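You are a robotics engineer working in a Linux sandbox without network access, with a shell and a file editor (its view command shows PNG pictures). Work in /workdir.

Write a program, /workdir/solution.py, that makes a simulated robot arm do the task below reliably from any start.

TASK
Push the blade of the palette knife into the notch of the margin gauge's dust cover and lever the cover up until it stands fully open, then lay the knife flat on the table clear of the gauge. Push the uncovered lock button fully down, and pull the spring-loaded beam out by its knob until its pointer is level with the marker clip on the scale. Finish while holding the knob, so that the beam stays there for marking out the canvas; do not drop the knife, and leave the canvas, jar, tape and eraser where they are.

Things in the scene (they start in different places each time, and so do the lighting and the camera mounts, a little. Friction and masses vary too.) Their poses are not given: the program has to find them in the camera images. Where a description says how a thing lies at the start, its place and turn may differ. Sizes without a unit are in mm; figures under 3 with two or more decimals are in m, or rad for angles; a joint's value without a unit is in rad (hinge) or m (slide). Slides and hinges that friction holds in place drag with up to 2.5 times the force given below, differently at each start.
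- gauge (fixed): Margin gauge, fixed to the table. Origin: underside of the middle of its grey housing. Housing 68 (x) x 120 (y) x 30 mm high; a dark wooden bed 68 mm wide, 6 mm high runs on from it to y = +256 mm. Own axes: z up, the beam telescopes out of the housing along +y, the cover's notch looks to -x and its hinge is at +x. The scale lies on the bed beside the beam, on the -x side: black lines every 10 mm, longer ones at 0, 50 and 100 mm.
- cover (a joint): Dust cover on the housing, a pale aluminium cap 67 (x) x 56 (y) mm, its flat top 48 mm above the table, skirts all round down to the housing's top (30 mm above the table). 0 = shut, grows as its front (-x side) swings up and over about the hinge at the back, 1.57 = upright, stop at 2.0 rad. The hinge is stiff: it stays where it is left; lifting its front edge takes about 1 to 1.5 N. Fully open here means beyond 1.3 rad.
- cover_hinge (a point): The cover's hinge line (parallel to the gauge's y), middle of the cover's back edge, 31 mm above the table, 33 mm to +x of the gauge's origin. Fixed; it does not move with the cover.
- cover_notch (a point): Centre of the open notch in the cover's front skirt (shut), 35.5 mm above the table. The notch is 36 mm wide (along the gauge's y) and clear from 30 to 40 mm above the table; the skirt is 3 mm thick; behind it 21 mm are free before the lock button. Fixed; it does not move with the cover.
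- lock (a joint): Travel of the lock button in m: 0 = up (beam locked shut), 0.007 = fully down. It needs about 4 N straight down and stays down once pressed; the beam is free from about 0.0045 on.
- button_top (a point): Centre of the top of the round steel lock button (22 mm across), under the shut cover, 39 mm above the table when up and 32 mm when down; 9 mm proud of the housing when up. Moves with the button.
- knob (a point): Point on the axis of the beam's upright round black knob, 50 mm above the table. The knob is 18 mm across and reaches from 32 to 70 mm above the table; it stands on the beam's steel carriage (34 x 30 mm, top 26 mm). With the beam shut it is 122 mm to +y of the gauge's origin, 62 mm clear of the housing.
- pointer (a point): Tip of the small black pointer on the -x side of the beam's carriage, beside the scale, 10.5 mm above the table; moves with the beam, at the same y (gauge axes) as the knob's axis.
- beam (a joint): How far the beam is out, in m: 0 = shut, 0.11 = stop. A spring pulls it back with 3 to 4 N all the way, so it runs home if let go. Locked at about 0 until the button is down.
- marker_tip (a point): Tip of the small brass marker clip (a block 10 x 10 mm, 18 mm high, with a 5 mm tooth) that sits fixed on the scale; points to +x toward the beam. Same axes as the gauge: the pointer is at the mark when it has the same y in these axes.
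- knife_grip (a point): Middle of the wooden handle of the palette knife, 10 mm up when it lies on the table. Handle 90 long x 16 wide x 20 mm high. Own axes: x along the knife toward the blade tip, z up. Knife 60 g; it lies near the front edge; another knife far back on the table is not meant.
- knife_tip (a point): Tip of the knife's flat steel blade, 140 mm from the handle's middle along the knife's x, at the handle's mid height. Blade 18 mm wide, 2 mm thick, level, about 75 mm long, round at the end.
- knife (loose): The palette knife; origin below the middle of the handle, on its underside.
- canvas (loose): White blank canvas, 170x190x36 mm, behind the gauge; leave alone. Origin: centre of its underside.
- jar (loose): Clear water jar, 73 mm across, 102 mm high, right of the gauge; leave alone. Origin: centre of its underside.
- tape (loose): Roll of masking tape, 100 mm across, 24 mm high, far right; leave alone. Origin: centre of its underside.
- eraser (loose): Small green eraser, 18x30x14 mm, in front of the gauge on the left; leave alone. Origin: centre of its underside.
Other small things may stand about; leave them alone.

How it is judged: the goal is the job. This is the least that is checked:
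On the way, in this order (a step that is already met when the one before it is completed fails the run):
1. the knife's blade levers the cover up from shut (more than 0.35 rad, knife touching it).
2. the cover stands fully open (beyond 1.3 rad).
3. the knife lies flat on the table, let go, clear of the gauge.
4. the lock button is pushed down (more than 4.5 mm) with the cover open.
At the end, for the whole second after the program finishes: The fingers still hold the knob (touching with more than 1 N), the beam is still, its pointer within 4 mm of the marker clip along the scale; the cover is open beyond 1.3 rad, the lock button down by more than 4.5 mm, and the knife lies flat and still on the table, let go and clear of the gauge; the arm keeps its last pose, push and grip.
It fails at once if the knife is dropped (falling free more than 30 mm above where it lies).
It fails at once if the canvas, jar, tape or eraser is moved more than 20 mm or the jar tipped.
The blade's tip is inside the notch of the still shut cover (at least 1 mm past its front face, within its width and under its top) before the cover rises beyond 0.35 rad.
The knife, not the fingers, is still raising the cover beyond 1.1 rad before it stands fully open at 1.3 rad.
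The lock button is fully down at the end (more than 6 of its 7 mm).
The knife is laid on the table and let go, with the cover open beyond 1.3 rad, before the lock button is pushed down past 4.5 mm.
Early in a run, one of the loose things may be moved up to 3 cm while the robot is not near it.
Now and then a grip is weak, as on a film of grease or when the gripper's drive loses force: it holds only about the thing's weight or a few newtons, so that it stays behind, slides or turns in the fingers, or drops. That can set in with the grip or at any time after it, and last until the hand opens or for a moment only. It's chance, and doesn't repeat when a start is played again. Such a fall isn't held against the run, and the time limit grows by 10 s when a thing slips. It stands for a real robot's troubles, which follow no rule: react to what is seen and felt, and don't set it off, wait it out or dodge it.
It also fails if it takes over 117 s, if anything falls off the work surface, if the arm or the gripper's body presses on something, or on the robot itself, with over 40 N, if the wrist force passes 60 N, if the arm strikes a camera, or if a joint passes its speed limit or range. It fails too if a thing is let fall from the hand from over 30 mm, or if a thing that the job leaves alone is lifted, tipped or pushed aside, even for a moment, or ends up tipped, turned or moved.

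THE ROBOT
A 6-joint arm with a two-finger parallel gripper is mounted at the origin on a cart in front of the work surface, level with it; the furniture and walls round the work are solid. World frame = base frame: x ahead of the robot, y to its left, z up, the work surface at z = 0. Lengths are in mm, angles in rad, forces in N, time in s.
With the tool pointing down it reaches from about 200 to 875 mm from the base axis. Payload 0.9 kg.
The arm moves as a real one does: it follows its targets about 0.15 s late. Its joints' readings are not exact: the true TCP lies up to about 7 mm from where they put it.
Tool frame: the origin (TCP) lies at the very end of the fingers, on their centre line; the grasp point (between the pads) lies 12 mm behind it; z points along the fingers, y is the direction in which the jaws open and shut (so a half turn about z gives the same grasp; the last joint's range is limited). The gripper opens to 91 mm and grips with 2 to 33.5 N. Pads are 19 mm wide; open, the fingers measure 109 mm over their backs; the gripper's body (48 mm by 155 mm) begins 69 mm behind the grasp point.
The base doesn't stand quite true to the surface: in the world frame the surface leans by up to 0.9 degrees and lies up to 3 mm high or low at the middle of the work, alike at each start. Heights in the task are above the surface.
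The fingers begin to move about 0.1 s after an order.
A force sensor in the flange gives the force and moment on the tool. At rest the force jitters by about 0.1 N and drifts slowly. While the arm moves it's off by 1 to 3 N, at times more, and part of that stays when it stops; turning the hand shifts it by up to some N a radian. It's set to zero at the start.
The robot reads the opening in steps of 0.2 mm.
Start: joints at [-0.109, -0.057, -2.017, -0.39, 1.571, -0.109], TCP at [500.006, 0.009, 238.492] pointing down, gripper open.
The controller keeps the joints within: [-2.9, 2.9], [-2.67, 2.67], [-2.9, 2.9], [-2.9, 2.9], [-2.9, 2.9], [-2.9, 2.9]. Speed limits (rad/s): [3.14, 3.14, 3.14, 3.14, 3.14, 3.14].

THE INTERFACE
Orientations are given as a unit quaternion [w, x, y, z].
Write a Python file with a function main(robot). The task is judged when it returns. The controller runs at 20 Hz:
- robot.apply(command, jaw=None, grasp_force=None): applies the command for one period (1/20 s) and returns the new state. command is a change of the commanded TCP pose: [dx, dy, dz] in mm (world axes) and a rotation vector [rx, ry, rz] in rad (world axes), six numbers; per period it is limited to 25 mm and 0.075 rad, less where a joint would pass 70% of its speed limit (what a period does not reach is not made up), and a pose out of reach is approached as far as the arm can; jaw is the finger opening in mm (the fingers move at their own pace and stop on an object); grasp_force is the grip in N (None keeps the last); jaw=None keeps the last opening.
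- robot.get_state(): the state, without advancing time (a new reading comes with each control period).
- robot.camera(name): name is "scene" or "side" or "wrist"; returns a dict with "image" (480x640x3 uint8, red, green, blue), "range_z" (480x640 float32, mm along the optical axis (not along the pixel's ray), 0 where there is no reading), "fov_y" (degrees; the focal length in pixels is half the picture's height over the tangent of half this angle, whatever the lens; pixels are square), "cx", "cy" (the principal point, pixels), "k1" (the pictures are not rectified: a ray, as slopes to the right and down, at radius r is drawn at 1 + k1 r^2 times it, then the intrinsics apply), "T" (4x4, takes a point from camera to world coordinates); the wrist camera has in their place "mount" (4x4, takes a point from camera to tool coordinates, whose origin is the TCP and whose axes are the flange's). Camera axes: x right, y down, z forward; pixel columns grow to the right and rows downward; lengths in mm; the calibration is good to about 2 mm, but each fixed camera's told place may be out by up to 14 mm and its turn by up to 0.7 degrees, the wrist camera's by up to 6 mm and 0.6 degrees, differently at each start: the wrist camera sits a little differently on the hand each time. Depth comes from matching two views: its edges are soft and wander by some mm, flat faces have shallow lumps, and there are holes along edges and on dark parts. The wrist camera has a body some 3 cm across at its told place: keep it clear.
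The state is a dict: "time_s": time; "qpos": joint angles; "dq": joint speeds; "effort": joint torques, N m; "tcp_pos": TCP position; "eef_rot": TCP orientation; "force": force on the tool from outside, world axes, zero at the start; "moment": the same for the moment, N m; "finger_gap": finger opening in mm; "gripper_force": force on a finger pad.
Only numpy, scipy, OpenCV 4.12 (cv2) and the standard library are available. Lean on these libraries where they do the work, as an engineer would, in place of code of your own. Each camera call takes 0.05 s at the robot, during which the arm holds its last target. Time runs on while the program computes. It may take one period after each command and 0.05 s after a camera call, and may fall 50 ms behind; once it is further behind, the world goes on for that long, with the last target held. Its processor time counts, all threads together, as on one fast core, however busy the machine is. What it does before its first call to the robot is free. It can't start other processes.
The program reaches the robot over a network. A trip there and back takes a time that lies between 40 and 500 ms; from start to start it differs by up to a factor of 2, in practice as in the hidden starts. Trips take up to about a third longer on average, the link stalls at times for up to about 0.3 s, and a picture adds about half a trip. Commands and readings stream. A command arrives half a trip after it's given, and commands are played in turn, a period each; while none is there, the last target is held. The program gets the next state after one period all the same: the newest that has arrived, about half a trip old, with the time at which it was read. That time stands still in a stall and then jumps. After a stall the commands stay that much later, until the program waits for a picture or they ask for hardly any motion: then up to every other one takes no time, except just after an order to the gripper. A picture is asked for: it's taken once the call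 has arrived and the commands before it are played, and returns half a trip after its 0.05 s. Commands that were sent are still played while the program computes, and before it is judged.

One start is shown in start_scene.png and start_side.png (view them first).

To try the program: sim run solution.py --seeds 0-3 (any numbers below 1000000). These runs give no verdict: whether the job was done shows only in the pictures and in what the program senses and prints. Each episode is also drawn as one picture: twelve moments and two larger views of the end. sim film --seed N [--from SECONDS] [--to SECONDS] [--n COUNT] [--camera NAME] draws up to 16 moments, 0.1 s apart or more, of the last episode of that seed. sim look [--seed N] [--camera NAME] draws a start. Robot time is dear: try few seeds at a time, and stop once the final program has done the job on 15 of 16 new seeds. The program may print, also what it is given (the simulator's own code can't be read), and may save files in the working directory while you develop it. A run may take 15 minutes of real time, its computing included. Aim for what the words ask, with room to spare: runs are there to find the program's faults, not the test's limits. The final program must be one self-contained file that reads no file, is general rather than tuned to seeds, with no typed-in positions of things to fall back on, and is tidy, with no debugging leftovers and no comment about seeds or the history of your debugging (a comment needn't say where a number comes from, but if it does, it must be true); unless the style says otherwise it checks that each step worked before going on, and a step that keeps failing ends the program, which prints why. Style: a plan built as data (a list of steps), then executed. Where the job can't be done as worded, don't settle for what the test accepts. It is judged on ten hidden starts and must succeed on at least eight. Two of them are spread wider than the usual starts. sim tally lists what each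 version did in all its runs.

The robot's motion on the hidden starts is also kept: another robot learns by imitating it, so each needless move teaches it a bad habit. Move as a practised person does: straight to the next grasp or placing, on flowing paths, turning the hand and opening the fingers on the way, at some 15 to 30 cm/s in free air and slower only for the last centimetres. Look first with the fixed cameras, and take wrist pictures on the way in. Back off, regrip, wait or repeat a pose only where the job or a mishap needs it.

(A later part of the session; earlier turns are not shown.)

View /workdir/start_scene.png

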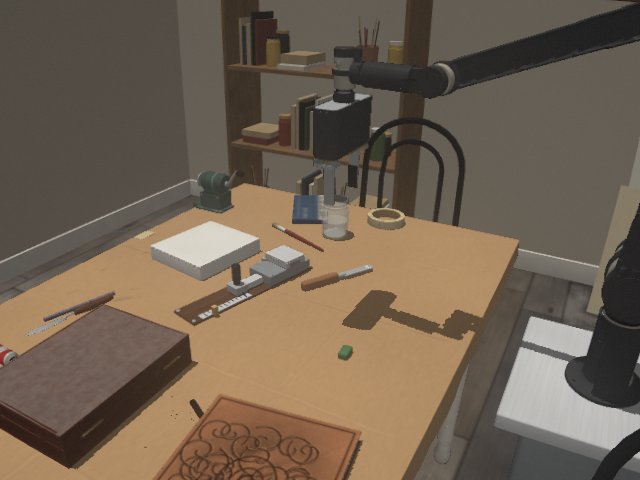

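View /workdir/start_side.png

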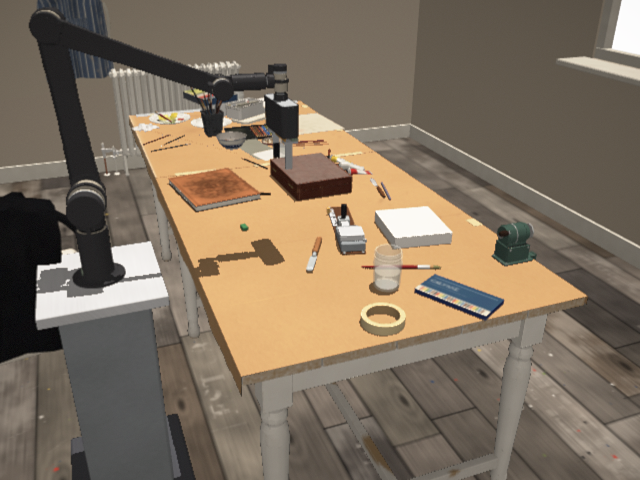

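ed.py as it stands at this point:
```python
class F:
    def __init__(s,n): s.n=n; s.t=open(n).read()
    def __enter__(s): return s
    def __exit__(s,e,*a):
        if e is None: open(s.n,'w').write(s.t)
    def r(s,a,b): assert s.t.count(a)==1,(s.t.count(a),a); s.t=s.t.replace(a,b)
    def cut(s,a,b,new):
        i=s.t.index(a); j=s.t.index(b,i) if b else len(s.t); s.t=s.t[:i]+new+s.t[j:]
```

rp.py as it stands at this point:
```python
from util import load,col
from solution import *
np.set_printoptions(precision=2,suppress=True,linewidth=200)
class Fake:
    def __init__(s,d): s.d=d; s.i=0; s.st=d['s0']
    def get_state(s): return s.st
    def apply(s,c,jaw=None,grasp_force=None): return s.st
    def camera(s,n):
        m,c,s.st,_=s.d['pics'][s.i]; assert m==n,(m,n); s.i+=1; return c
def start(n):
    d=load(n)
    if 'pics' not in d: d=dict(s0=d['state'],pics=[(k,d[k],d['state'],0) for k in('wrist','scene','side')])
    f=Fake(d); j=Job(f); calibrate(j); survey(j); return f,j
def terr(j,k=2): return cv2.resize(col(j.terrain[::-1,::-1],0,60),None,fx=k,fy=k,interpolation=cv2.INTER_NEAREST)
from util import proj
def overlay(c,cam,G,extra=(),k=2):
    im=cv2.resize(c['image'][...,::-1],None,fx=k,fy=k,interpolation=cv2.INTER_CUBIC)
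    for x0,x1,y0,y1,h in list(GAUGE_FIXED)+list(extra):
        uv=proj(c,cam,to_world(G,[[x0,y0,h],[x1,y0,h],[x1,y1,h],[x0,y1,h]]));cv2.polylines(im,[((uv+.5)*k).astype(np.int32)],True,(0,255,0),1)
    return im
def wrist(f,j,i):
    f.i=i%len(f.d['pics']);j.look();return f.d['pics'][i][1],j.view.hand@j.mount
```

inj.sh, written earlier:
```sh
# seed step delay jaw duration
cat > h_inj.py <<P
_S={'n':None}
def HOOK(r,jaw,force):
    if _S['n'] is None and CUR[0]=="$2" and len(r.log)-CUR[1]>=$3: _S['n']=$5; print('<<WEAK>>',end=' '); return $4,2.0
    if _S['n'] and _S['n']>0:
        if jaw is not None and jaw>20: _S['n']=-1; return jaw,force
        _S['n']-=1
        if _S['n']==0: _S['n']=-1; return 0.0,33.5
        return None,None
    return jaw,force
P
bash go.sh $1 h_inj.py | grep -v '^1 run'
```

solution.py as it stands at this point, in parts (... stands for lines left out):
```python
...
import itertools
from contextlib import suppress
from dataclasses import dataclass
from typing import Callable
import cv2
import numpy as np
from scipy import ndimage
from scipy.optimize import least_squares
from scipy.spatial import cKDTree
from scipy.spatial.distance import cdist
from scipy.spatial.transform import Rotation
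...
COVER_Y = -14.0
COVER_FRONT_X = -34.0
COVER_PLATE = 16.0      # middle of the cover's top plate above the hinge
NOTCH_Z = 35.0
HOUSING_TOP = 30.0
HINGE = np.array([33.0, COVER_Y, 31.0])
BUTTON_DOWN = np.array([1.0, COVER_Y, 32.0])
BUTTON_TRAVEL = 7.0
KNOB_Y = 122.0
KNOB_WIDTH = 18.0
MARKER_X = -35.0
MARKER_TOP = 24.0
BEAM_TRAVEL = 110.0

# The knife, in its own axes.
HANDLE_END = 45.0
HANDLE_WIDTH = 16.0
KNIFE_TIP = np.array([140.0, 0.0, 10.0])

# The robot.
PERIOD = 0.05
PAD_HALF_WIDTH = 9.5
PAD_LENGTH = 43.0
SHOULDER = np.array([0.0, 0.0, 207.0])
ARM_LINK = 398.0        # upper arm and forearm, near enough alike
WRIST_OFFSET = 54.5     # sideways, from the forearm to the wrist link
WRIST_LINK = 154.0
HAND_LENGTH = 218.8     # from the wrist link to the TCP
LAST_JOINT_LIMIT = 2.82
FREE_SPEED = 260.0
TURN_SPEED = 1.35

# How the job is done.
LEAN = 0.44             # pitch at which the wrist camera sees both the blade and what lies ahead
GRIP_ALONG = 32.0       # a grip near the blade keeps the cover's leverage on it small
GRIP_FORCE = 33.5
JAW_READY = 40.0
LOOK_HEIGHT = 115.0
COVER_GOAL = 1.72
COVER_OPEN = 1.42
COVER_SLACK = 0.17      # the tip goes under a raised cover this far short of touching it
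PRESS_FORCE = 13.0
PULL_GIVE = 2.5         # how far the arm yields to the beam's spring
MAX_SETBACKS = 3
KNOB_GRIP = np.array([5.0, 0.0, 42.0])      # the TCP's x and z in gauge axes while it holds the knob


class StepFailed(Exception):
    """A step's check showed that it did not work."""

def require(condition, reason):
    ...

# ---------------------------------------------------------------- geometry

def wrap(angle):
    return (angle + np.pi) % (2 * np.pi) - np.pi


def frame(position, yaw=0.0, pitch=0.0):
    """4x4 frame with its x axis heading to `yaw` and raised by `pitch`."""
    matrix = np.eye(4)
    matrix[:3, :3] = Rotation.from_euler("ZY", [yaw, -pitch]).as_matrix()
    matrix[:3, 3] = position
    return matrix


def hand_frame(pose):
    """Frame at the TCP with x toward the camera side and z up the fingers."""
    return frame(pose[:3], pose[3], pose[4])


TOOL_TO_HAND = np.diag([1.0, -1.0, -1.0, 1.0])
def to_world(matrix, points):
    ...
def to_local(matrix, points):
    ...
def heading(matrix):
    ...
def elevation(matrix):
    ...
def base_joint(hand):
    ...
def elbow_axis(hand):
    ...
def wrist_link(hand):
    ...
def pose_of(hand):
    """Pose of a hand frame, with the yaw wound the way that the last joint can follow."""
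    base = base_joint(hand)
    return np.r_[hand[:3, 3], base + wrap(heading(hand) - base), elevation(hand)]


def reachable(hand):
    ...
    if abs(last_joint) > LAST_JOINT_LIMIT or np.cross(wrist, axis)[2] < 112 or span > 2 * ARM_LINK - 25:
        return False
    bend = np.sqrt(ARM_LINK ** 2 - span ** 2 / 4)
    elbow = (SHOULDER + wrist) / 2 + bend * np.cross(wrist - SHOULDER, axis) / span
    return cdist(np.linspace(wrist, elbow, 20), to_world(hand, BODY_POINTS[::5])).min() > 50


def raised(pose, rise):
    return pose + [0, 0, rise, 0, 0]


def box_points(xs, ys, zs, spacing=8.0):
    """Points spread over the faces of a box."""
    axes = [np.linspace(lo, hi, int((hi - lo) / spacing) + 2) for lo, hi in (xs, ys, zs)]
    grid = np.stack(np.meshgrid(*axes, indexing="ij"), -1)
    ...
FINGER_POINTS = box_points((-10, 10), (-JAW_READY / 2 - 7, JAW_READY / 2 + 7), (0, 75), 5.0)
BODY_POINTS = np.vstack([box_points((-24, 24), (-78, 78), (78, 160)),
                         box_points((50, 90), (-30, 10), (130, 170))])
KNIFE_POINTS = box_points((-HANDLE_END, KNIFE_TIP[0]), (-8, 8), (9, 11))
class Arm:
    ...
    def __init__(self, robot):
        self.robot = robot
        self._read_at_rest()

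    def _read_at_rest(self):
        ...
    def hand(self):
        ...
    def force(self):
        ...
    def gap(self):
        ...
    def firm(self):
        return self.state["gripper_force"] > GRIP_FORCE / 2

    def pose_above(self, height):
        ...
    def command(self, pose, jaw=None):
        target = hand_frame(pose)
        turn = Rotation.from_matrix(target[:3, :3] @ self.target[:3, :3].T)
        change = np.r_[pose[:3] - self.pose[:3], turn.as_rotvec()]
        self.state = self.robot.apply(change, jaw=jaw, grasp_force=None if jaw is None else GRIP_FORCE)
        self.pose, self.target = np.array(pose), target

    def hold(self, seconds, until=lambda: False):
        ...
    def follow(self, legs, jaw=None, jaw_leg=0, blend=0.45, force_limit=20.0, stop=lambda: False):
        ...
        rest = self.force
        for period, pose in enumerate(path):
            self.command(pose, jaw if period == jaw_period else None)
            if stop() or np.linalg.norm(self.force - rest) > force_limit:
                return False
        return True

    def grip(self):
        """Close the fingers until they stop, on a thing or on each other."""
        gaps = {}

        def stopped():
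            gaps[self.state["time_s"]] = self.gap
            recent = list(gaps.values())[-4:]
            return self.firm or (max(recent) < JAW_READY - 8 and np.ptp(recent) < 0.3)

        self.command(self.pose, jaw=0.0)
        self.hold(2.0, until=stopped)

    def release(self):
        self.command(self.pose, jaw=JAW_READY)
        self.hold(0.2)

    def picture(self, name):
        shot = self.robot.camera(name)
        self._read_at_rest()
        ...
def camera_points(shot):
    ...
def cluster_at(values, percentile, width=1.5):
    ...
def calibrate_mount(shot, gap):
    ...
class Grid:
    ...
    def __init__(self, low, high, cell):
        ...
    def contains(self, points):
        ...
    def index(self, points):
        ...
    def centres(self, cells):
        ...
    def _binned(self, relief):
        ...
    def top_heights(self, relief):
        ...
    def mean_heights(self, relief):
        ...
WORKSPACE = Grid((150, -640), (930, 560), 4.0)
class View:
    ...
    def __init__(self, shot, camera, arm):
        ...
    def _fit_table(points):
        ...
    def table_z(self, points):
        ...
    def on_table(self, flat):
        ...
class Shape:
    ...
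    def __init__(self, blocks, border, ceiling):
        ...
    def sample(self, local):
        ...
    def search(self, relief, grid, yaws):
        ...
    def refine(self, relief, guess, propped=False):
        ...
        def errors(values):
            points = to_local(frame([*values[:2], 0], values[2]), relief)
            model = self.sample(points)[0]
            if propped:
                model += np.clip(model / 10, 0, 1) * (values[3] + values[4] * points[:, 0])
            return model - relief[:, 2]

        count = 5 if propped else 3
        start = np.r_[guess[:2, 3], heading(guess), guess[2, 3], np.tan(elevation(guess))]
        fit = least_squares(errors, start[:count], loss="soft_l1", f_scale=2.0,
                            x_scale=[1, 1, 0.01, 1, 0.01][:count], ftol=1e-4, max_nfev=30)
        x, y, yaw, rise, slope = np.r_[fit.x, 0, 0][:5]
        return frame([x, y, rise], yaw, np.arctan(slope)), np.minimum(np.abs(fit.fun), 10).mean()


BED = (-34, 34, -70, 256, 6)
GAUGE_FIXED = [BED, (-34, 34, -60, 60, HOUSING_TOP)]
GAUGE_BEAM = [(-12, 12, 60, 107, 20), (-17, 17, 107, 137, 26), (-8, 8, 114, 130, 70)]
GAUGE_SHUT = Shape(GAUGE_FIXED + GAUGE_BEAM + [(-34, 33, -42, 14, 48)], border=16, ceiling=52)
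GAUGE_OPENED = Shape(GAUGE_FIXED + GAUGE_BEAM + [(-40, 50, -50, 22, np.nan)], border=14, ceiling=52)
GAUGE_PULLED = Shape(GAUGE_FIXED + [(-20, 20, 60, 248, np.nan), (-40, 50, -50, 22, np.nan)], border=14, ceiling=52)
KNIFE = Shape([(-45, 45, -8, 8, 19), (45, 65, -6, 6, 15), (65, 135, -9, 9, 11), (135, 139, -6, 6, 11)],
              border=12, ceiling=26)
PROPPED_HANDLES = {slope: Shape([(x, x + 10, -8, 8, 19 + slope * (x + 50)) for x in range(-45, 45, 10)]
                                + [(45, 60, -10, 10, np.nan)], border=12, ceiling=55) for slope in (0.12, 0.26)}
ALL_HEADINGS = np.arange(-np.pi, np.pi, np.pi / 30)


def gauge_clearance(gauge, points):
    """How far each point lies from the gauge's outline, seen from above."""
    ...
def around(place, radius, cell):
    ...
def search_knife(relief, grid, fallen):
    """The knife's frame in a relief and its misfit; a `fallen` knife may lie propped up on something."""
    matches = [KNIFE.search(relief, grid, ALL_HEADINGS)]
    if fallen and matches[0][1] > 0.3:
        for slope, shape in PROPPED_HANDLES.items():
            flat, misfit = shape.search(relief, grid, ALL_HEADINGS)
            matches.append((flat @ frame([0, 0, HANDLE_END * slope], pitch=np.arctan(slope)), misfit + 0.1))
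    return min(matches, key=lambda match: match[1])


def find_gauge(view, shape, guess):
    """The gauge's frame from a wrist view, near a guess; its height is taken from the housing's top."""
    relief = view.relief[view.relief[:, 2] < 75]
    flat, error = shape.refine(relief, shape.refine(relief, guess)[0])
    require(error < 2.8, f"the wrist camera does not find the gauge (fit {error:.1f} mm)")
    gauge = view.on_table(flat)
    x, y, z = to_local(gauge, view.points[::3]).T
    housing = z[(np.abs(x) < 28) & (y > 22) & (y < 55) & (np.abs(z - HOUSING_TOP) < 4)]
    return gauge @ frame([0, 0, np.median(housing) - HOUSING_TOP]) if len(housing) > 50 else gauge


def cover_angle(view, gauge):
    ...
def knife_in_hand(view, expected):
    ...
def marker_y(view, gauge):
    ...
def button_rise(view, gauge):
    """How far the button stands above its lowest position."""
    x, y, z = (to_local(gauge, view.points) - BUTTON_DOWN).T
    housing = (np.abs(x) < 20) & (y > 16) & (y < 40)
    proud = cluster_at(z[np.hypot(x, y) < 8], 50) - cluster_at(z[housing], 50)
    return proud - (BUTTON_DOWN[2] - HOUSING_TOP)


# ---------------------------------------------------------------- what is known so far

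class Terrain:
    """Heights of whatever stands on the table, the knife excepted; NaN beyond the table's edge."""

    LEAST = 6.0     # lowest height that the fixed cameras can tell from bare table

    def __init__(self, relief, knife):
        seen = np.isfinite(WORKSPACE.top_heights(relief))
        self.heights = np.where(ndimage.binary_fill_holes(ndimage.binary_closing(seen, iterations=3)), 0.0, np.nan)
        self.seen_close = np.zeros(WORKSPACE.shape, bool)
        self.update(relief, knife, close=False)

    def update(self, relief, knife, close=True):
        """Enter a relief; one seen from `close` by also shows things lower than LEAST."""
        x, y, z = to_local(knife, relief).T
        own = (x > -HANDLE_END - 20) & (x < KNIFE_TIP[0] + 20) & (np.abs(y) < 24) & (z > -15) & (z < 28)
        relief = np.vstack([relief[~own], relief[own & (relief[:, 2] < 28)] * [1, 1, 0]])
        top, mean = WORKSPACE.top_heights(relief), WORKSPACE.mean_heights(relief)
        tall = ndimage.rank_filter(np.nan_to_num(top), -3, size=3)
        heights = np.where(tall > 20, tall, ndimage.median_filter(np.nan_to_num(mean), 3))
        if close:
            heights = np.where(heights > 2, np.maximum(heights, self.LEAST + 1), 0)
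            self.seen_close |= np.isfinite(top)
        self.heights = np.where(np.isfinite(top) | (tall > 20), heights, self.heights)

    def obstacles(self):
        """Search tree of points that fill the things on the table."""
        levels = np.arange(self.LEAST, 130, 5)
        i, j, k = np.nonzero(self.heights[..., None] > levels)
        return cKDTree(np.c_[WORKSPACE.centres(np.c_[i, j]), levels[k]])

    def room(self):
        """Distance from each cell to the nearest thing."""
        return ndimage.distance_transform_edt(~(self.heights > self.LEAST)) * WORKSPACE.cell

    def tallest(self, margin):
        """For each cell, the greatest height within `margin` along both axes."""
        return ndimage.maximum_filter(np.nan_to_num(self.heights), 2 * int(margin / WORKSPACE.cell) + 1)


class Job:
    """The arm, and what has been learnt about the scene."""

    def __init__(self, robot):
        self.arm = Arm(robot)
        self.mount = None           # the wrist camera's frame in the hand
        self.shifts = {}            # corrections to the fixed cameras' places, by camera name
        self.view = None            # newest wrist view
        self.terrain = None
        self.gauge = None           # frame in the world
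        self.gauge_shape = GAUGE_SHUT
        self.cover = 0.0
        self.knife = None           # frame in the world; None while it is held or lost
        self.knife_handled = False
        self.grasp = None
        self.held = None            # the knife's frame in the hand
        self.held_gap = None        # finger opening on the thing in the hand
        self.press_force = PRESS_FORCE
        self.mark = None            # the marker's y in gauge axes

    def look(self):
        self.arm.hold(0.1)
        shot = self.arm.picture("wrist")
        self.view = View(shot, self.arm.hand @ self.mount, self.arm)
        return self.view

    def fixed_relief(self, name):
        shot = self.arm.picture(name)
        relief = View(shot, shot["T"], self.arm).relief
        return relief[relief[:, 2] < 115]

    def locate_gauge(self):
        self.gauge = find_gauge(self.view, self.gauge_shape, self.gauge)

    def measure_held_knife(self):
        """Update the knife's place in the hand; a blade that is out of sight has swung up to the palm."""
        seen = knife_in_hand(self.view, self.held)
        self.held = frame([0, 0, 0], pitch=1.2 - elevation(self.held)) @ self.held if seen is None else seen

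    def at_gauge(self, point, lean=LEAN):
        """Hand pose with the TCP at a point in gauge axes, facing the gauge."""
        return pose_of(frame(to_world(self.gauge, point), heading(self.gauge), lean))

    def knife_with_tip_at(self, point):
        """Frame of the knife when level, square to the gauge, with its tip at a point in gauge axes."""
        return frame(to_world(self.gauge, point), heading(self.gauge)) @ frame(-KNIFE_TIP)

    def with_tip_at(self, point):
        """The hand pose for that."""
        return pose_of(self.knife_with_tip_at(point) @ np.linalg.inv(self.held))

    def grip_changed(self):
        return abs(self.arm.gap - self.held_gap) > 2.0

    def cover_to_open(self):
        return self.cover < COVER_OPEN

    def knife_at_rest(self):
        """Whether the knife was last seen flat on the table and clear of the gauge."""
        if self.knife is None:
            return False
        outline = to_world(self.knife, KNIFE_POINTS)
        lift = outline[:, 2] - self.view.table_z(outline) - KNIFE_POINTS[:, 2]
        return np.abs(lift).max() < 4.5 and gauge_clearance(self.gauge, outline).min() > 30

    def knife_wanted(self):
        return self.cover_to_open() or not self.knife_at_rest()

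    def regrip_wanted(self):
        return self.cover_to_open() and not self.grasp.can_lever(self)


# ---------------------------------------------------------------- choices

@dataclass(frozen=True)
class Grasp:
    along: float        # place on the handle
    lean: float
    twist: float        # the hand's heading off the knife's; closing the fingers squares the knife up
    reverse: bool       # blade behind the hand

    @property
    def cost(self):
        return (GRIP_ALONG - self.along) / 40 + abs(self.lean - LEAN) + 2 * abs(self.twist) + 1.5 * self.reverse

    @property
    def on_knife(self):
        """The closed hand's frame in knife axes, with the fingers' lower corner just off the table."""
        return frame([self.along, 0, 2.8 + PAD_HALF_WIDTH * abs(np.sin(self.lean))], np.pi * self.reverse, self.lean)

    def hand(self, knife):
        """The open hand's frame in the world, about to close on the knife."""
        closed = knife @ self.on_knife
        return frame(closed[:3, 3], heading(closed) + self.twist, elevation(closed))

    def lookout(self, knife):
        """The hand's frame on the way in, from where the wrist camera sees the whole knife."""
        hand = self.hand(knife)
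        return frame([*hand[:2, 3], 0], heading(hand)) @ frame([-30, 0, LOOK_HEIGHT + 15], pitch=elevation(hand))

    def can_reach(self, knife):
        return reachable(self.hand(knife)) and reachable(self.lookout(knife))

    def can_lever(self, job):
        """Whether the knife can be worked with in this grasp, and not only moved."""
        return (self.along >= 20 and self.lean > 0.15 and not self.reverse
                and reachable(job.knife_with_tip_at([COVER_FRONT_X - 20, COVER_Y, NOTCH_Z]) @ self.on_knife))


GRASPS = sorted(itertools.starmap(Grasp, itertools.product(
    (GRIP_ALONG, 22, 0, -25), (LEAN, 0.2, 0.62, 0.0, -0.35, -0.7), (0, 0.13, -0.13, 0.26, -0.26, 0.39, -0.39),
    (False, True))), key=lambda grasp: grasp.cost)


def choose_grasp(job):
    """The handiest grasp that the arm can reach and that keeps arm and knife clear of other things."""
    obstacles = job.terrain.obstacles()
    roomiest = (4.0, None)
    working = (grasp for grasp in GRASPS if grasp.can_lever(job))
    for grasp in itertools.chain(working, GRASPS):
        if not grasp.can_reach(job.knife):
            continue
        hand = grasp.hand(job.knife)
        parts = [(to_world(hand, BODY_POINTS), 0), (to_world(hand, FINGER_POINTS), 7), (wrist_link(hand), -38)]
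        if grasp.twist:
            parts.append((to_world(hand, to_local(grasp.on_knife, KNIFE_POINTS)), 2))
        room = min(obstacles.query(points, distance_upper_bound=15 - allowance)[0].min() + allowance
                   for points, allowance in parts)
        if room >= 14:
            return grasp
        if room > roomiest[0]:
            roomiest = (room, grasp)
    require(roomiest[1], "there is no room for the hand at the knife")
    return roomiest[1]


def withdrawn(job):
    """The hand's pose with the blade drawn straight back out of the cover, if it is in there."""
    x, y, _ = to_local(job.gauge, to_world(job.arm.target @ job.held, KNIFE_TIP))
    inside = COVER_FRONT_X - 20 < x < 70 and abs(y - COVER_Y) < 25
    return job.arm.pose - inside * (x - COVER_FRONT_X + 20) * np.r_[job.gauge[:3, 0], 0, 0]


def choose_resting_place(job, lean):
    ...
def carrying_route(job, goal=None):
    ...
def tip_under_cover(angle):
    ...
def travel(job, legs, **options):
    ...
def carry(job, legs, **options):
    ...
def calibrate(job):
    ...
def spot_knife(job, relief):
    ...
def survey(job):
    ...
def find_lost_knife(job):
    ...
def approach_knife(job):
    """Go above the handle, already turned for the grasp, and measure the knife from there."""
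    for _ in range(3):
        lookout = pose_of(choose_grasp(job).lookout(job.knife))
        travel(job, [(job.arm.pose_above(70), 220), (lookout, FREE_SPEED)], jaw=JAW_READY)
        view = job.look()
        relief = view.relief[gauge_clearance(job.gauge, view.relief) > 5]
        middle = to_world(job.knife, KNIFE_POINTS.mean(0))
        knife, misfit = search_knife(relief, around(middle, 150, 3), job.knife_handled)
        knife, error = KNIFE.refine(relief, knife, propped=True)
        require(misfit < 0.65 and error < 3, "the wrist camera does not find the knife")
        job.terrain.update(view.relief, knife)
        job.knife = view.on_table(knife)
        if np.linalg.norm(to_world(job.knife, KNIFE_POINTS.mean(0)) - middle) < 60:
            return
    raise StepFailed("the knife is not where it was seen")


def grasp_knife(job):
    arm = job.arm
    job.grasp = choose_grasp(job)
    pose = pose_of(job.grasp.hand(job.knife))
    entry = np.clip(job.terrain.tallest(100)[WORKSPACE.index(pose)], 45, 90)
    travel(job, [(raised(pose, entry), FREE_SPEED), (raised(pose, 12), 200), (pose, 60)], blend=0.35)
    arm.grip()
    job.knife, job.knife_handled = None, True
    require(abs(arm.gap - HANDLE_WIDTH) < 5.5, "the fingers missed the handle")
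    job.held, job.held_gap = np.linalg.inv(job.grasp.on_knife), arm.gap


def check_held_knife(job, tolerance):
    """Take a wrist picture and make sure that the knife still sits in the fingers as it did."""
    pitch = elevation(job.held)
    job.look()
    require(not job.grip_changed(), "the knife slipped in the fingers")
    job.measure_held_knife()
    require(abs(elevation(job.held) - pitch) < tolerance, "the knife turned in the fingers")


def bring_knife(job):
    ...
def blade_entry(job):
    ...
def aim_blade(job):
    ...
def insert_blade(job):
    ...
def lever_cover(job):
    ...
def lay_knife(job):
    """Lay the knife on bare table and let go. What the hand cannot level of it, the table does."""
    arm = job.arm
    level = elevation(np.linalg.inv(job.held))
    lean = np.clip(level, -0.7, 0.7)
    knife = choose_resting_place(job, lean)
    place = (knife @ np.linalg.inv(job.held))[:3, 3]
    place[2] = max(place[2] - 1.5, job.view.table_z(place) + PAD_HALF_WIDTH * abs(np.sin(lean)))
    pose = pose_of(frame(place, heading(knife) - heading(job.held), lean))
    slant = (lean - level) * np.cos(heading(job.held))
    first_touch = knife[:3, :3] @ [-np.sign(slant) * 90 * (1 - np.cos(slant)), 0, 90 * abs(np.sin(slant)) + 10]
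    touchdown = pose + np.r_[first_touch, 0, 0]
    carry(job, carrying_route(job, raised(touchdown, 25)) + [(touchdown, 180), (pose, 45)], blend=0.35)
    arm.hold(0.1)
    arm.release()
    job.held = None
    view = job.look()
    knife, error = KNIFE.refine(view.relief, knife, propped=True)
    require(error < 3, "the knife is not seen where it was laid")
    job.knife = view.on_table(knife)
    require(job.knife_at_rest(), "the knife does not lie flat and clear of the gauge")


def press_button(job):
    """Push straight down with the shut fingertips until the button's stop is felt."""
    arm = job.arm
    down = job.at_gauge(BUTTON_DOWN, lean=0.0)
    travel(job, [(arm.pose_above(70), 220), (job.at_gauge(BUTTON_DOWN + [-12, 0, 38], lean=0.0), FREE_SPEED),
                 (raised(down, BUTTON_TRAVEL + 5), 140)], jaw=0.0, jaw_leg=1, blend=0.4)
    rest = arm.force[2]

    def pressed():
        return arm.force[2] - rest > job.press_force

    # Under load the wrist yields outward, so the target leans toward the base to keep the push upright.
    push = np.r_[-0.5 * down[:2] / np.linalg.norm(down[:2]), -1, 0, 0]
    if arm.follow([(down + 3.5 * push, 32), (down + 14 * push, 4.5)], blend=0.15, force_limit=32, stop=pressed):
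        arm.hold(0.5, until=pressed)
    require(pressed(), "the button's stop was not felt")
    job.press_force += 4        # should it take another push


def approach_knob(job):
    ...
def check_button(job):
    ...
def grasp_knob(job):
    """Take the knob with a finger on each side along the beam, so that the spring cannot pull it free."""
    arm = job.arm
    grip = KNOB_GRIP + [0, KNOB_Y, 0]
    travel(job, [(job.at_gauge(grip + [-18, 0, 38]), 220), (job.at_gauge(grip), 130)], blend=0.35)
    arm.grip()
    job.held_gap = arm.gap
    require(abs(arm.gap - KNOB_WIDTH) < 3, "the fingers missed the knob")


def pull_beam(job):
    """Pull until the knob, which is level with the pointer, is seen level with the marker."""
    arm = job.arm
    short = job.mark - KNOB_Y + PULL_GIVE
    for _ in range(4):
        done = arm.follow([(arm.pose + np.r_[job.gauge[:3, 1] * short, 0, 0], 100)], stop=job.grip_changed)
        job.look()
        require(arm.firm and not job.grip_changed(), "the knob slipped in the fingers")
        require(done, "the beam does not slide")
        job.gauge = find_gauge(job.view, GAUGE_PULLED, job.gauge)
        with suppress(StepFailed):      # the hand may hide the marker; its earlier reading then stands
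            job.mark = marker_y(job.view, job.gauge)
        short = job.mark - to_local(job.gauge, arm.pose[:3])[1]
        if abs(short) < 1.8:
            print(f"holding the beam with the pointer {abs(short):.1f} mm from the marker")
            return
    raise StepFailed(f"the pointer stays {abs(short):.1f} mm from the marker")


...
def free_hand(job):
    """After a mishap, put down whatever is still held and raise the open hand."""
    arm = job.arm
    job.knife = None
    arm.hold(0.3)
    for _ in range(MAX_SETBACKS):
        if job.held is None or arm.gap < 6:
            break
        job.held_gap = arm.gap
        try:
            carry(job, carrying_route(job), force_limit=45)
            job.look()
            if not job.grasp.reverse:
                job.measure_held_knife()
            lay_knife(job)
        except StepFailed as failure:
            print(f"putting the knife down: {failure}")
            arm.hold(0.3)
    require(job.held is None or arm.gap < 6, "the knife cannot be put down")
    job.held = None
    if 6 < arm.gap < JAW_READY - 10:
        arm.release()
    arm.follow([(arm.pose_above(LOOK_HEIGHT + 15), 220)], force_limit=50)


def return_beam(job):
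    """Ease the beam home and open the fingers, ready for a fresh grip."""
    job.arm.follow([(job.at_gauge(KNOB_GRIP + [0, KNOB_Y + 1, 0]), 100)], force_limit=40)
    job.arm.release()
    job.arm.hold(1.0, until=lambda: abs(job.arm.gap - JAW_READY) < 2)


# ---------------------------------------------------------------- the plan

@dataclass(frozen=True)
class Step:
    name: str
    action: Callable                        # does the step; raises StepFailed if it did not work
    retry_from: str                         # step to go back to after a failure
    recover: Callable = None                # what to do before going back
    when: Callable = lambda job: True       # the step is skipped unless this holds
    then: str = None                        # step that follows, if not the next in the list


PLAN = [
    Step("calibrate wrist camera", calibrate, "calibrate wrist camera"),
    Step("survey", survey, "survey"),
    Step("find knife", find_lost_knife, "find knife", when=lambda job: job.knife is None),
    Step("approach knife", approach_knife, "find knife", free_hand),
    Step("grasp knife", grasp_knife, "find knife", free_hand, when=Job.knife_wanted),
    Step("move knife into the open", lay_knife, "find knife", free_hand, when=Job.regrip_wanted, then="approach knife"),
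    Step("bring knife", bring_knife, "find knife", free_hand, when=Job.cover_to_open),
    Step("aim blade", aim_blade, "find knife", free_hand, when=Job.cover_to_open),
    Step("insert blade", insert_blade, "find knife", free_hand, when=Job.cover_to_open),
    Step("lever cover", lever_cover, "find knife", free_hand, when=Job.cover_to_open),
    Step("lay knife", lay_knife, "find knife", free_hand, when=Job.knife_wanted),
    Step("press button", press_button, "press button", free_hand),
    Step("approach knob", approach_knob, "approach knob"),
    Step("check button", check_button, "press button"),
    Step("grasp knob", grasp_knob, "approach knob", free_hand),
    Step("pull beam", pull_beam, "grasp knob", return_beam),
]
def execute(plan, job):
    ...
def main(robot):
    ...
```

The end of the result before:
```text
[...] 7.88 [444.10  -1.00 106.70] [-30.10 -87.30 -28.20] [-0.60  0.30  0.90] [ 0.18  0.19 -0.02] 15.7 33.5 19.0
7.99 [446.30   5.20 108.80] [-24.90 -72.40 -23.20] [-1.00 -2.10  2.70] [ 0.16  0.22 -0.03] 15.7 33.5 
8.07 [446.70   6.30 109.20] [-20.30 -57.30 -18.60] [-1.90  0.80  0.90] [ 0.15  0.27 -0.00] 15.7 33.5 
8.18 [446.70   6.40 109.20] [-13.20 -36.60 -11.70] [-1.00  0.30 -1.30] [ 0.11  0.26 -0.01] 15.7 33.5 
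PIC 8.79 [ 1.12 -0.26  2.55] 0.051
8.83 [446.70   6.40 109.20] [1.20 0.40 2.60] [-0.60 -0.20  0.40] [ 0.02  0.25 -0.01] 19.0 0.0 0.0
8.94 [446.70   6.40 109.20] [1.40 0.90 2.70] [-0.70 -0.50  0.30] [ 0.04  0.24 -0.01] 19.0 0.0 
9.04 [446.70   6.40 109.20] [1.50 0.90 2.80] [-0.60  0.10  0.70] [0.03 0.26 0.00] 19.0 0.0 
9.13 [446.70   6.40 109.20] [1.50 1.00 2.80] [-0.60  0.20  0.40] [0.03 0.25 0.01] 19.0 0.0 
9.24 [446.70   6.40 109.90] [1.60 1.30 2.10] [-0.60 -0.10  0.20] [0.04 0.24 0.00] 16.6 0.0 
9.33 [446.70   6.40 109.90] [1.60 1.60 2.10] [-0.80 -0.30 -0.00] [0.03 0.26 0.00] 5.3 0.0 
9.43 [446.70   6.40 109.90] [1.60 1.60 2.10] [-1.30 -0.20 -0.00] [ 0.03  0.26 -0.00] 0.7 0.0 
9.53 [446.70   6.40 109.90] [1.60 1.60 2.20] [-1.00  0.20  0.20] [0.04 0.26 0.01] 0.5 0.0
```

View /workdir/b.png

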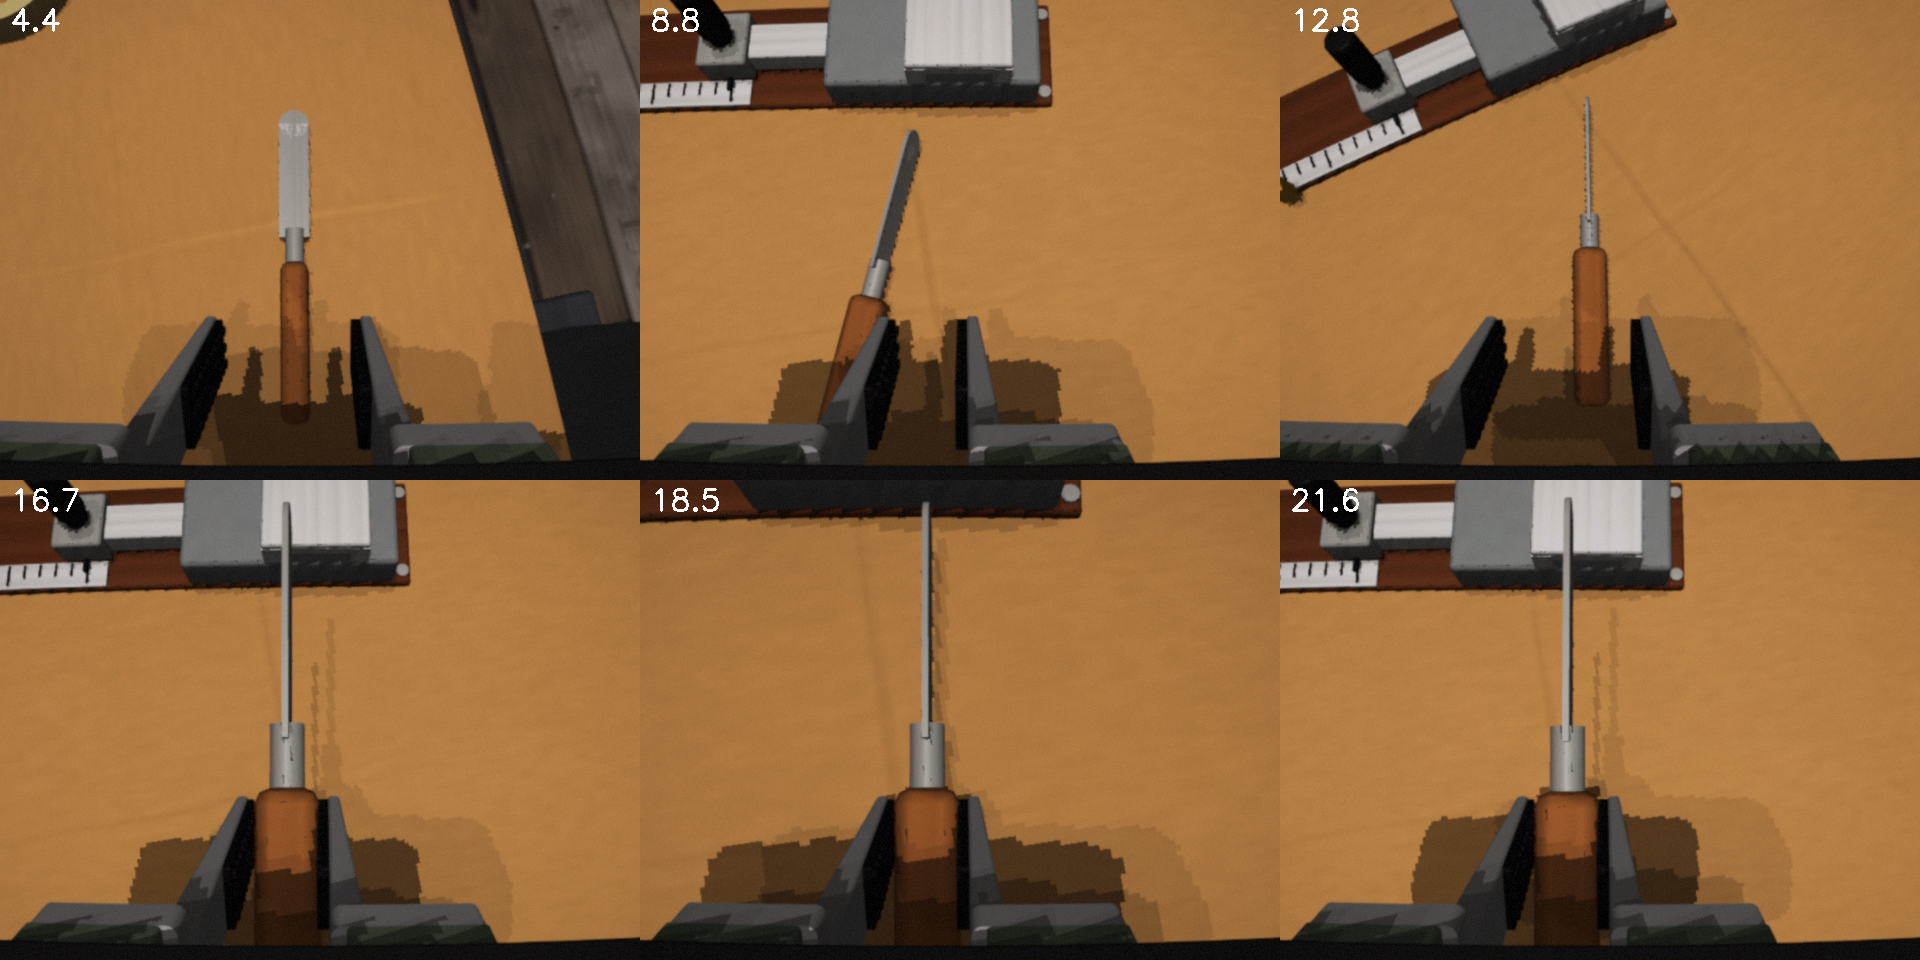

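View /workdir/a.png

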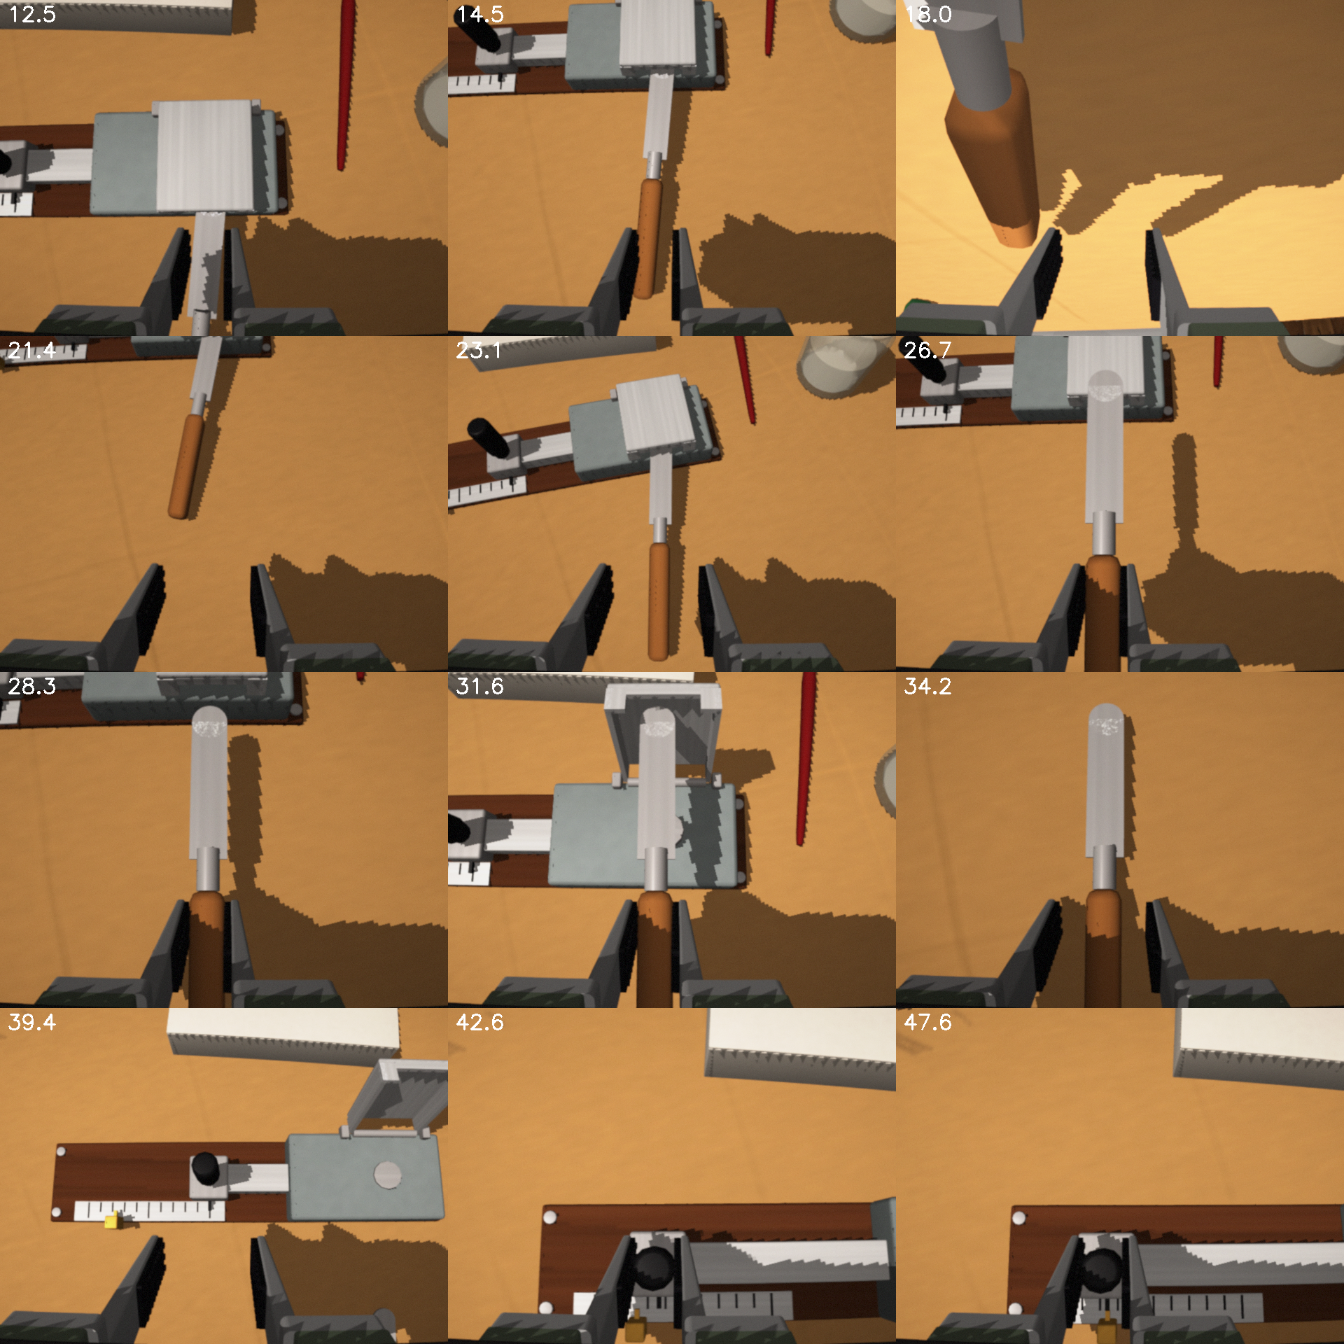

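```bash
cd /workdir; python3 - <<'E'
from ed import F
with F('p1.py') as f:
    f.cut("Lengths are in mm",'"""\nimport','''Lengths are in mm, angles in rad, forces in N. A hand pose is [x, y, z, yaw, pitch, roll]: the TCP,
the heading of the hand's camera side, how far the fingers lean from straight down toward that
heading, and the hand's roll about it. The job is the list PLAN at the end of this file.
''')
    f.r("def frame(position, yaw=0.0, pitch=0.0):","def frame(position, yaw=0.0, pitch=0.0, roll=0.0):")
    f.r('from_euler("ZY", [yaw, -pitch])','from_euler("ZYX", [yaw, -pitch, roll])')
    f.r("frame(pose[:3], pose[3], pose[4])","frame(pose[:3], *pose[3:])")
    f.r("elevation(hand)]\n","elevation(hand), 0]\n")
    f.r('"""Pose of a hand frame, with','"""Pose of a hand frame, without roll and with')
    f.r('''def raised(pose, rise):
    return pose + [0, 0, rise, 0, 0]
''','''def shifted(pose, shift):
    return pose + np.r_[shift, 0, 0, 0]


def raised(pose, rise):
    return shifted(pose, [0, 0, rise])
''')
    f.r("PROPPED_HANDLES =","KNIFE_ON_SIDE = Shape([(-45, 45, -10, 10, 15), (45, 65, -6, 6, 13), (65, 139, -3, 3, np.nan)], border=11, ceiling=26)\nPROPPED_HANDLES =")
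    f.r("a `fallen` knife may lie propped up on something.","a `fallen` knife may lie on its side or propped up.")
    f.r("    if fallen and matches[0][1] > 0.3:\n","    if fallen and matches[0][1] > 0.3:\n")
    f.r("def find_gauge(",'''def fit_knife(relief, guess, fallen):
    """The knife's frame in a wrist view's relief, near a guess, and whether it lies on its side."""
    fits = [shape.refine(relief, guess, propped=True) for shape in (KNIFE, KNIFE_ON_SIDE)[:1 + fallen]]
    on_side = fits[-1][1] < fits[0][1]
    knife, error = fits[int(on_side)]
    require(error < 2.5 and knife[2, 3] > -5, "the wrist camera does not find the knife")
    return knife, on_side


def find_gauge(''')
    f.r("GRIP_FORCE = 33.5\n","KNIFE_GRIP_FORCE = 33.5\nKNOB_GRIP_FORCE = 16.0\n")
    f.r("        self.robot = robot\n","        self.robot = robot\n        self.grip_force = KNIFE_GRIP_FORCE\n")
    f.r('''        return self.state["gripper_force"] > GRIP_FORCE / 2
''','''        return self.state["gripper_force"] > self.grip_force / 2

    @property
    def holding(self):
        return self.gap > 1.2 and self.state["gripper_force"] > 0.2
''')
    f.r("None if jaw is None else GRIP_FORCE","None if jaw is None else self.grip_force")
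    f.r("    def grip(self):","    def grip(self, force):")
    f.r("        self.command(self.pose, jaw=0.0)\n","        self.grip_force = force\n        self.command(self.pose, jaw=0.0)\n")
    f.r("def release(self):\n        self.command(self.pose, jaw=JAW_READY)","def release(self, jaw=JAW_READY):\n        self.command(self.pose, jaw)")
    f.r("HANDLE_WIDTH = 16.0\n","HANDLE_WIDTH = 16.0\nHANDLE_HEIGHT = 20.0\n")
    f.r("MAX_SETBACKS = 3","TIPPING_ROLL = 0.68     # roll at which a knife that fell on its side is stood on its edge\nMAX_SETBACKS = 3")
with F('p2.py') as f:
    f.r("        self.knife_handled = False\n","        self.knife_handled = False\n        self.knife_on_side = False\n")
    f.r("        if self.knife is None:\n            return False","        if self.knife is None or self.knife_on_side:\n            return False")
    f.r('''        return self.cover_to_open() and not self.grasp.can_lever(self)
''','''        return self.knife_on_side or (self.cover_to_open() and not self.grasp.can_lever(self))

    def tipping_wanted(self):
        return self.knife_on_side and self.grasp in TIPPING_GRASPS
''')
    f.r("    reverse: bool       # blade behind the hand\n","    reverse: bool       # blade behind the hand\n    lift: float = 2.8   # the fingers' lower corner above the table\n")
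    f.r('''in knife axes, with the fingers' lower corner just off the table."""
        return frame([self.along, 0, 2.8 + PAD_HALF_WIDTH * abs(np.sin(self.lean))], np.pi * self.reverse, self.lean)''','''in knife axes."""
        height = self.lift + PAD_HALF_WIDTH * abs(np.sin(self.lean))
        return frame([self.along, 0, height], np.pi * self.reverse, self.lean)''')
    f.r("key=lambda grasp: grasp.cost)\n","key=lambda grasp: grasp.cost)\nTIPPING_GRASPS = [Grasp(20, 0.0, 0, reverse, lift=8.5) for reverse in (False, True)]\n")
    f.r('''    working = (grasp for grasp in GRASPS if grasp.can_lever(job))
    for grasp in itertools.chain(working, GRASPS):''','''    preferred = TIPPING_GRASPS if job.knife_on_side else (grasp for grasp in GRASPS if grasp.can_lever(job))
    for grasp in itertools.chain(preferred, GRASPS):''')
    f.r("job.arm.pose - inside * (x - COVER_FRONT_X + 20) * np.r_[job.gauge[:3, 0], 0, 0]","shifted(job.arm.pose, inside * (COVER_FRONT_X - 20 - x) * job.gauge[:3, 0])")
    f.r('''        knife, error = KNIFE.refine(relief, knife, propped=True)
        require(misfit < 0.65 and error < 3, "the wrist camera does not find the knife")
''','''        require(misfit < 0.65, "the wrist camera does not see the knife")
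        knife, job.knife_on_side = fit_knife(relief, knife, job.knife_handled)
''')
    f.r('''    arm.grip()
    job.knife, job.knife_handled = None, True
    require(abs(arm.gap - HANDLE_WIDTH) < 5.5, "the fingers missed the handle")
''','''    arm.grip(KNIFE_GRIP_FORCE)
    job.knife, job.knife_handled = None, True
    require(HANDLE_WIDTH - 2.5 < arm.gap < HANDLE_HEIGHT + 6, "the fingers missed the handle")
    require(arm.firm, "the grip on the handle is weak")
    job.knife_on_side = arm.gap > (HANDLE_WIDTH + HANDLE_HEIGHT) / 2
''')
    f.r('''    job.look()
    require(not job.grip_changed(), "the knife slipped in the fingers")
''','''    job.look()
    require(job.arm.firm and not job.grip_changed(), "the grip on the knife has given way")
''')
    f.r("pose + np.r_[first_touch, 0, 0]","shifted(pose, first_touch)")
    f.cut("    knife, error = KNIFE.refine(view.relief","def press_button",'''    knife, job.knife_on_side = fit_knife(view.relief, knife, fallen=True)
    job.knife = view.on_table(knife)
    require(job.knife_at_rest(), "the knife does not lie flat and clear of the gauge")


def tip_knife_flat(job):
    """Stand a knife that fell on its side on the handle's edge, slacken the grip and nudge it over."""
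    arm = job.arm
    knife = choose_resting_place(job, lean=0.0)
    upright = pose_of(knife @ job.grasp.on_knife)
    rise = HANDLE_HEIGHT / 2 * np.sin(TIPPING_ROLL) - job.grasp.lift * (1 - np.cos(TIPPING_ROLL))
    options = [np.r_[raised(upright, rise)[:5], roll] for roll in (TIPPING_ROLL, -TIPPING_ROLL)]
    obstacles = job.terrain.obstacles()

    def room(pose):
        hand = hand_frame(pose)
        return reachable(hand) * min(obstacles.query(to_world(hand, BODY_POINTS))[0].min(),
                                     obstacles.query(wrist_link(hand))[0].min() - 38)

    pose = max(options, key=room)
    require(room(pose) > 10, "there is no room to tip the knife over")
    carry(job, carrying_route(job, raised(upright, 45)) + [(raised(pose, 15), 150), (pose, 40)], blend=0.35)
    arm.release(HANDLE_HEIGHT + 4)
    job.held = None
    over = shifted(pose, -np.sign(pose[5]) * 32 * hand_frame(upright)[:3, 1])
    travel(job, [(over, 35), (raised(over, 30), 150), (np.r_[raised(over, 70)[:5], 0], 200)], blend=0.25)
    job.knife = knife


''')
    f.r("-1, 0, 0]\n","-1, 0, 0, 0]\n")
    f.r("    arm.grip()\n    job.held_gap","    arm.grip(KNOB_GRIP_FORCE)\n    job.held_gap")
    f.r('''        done = arm.follow([(arm.pose + np.r_[job.gauge[:3, 1] * short, 0, 0], 100)], stop=job.grip_changed)
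''','''        done = arm.follow([(shifted(arm.pose, short * outward), 100)], force_limit=40,
                          stop=lambda: job.grip_changed() or -arm.force @ outward > 22)
''')
    f.r("    short = job.mark - KNOB_Y + PULL_GIVE\n","    outward = job.gauge[:3, 1]\n    short = job.mark - KNOB_Y + PULL_GIVE\n")
    f.r("if job.held is None or arm.gap < 6:","if job.held is None or not arm.holding:")
    f.r("require(job.held is None or arm.gap < 6,","require(job.held is None or not arm.holding,")
    f.r("    if 6 < arm.gap < JAW_READY - 10:\n","    if arm.gap < JAW_READY - 10:\n")
    f.r('    Step("move knife into','    Step("tip knife flat", tip_knife_flat, "find knife", free_hand, when=Job.tipping_wanted, then="approach knife"),\n    Step("move knife into')
E
cat p1.py p2.py > solution.py; python3 - <<'E'
from rp import *
import solution
for n in (7,2,4,12):
  f,j=start(f'r{n}')
  for i,p in enumerate(f.d['pics']):
    if p[0]=='wrist' and p[2]['tcp_pos'][2]>120 and 30<p[2]['finger_gap']<50 and p[2]['time_s']<31:
        wrist(f,j,i);v=j.view;r=v.relief[gauge_clearance(j.gauge,v.relief)>5];k,m=search_knife(r,around(to_world(v.hand,[0,0,-120]),150,3),True)
        print(n,p[2]['time_s'],round(m,2),k[:3,3],round(heading(k),2),[(x[:3,3],round(elevation(x),2),round(e,2)) for x,e in (s.refine(r,k,True) for s in(KNIFE,KNIFE_ON_SIDE))])
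E
bash inj.sh 7 "bring knife" 30 19.0 8
```

```text
7 4.4 0.06 [ 372.03 -190.22    0.  ] -1.78 [(array([ 372.77, -189.44,   -0.25]), np.float64(-0.01), np.float64(0.82)), (array([ 373.35, -190.27,    2.48]), np.float64(-0.02), np.float64(2.18))]
7 12.7667 0.23 [440.87  79.68   0.  ] -0.63 [(array([441.85,  79.87,  -2.87]), np.float64(-0.06), np.float64(1.49)), (array([441.24,  80.47,  -0.04]), np.float64(0.0), np.float64(0.8))]
7 26.425 0.25 [359.4    6.36   0.  ] -0.21 [(array([362.29,   4.81,  -2.78]), np.float64(-0.06), np.float64(1.55)), (array([360.95,   5.36,  -0.03]), np.float64(0.0), np.float64(0.84))]
2 3.55 0.05 [ 515.41 -176.24    0.  ] 1.05 [(array([ 516.31, -176.59,   -0.49]), np.float64(-0.0), np.float64(0.85)), (array([ 516.75, -175.92,    2.29]), np.float64(-0.02), np.float64(2.33))]
2 21.35 0.27 [524.96 -58.44  11.7 ] -0.42 [(array([527.99, -59.52,   5.49]), np.float64(0.12), np.float64(1.56)), (array([529.6 , -58.61,   9.19]), np.float64(0.12), np.float64(2.2))]
2 23.075 0.29 [527.16 -57.05  11.7 ] -0.42 [(array([527.72, -56.55,   5.23]), np.float64(0.13), np.float64(0.93)), (array([530.35, -57.37,   8.61]), np.float64(0.11), np.float64(2.25))]
4 4.6167 0.07 [ 494.99 -190.24    0.  ] -2.3 [(array([ 495.65, -188.05,   -0.32]), np.float64(-0.01), np.float64(0.82)), (array([ 495.51, -189.07,    2.41]), np.float64(-0.02), np.float64(2.24))]
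4 18.175 0.29 [461.    -2.15  11.7 ] -0.21 [(array([462.18,  -2.09,   4.97]), np.float64(0.12), np.float64(0.84)), (array([464.3 ,  -2.51,   8.24]), np.float64(0.11), np.float64(2.36))]
12 4.0417 0.04 [ 412.55 -258.64    0.  ] 0.31 [(array([ 415.  , -257.72,   -0.37]), np.float64(-0.01), np.float64(0.79)), (array([ 415.99, -257.23,    2.36]), np.float64(-0.02), np.float64(2.23))]
12 15.75 0.28 [371.92 -63.    11.7 ] -0.21 [(array([375.96, -64.3 ,   4.95]), np.float64(0.12), np.float64(0.85)), (array([378.85, -64.56,   8.3 ]), np.float64(0.11), np.float64(2.19))]
seed 7: ran (35.53 s, 2.13 s of it while the program computed)
  peaks (forces smoothed over 0.04 s; joint_speed as a share of its limit): {'wrist_N': 21.55, 'joint_speed': 0.5}
  printed:
    [0.0 calibrate wrist camera ] [0.4 survey ] [1.5 approach knife ] [4.2 grasp knife (32.0, 0.44, 0, False, 2.8)] <<WEAK>> [6.2 bring knife [32.   6.8] -0.440] bring knife: the grip on the knife has given way
    [9.8 find knife ] [11.0 approach knife ] [12.7 grasp knife (32.0, 0.44, 0, False, 2.8)] [14.7 bring knife [32.3  5.6] -0.437] [16.6 aim blade ] [18.2 insert blade ] [19.1 lever cover cover 1.69 pitch -0.438] [21.5 lay knife ] [24.3 press button ] [27.1 approach knob ] [29.1 check button -0.15 cover 1.69] [29.1 grasp knob ] holding the beam with the pointer 0.4 mm from the marker
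    [30.8 pull beam mark 201.6>203.6] 
seed 7 drawn, picture: /workdir/pics/film_36_7.png
```

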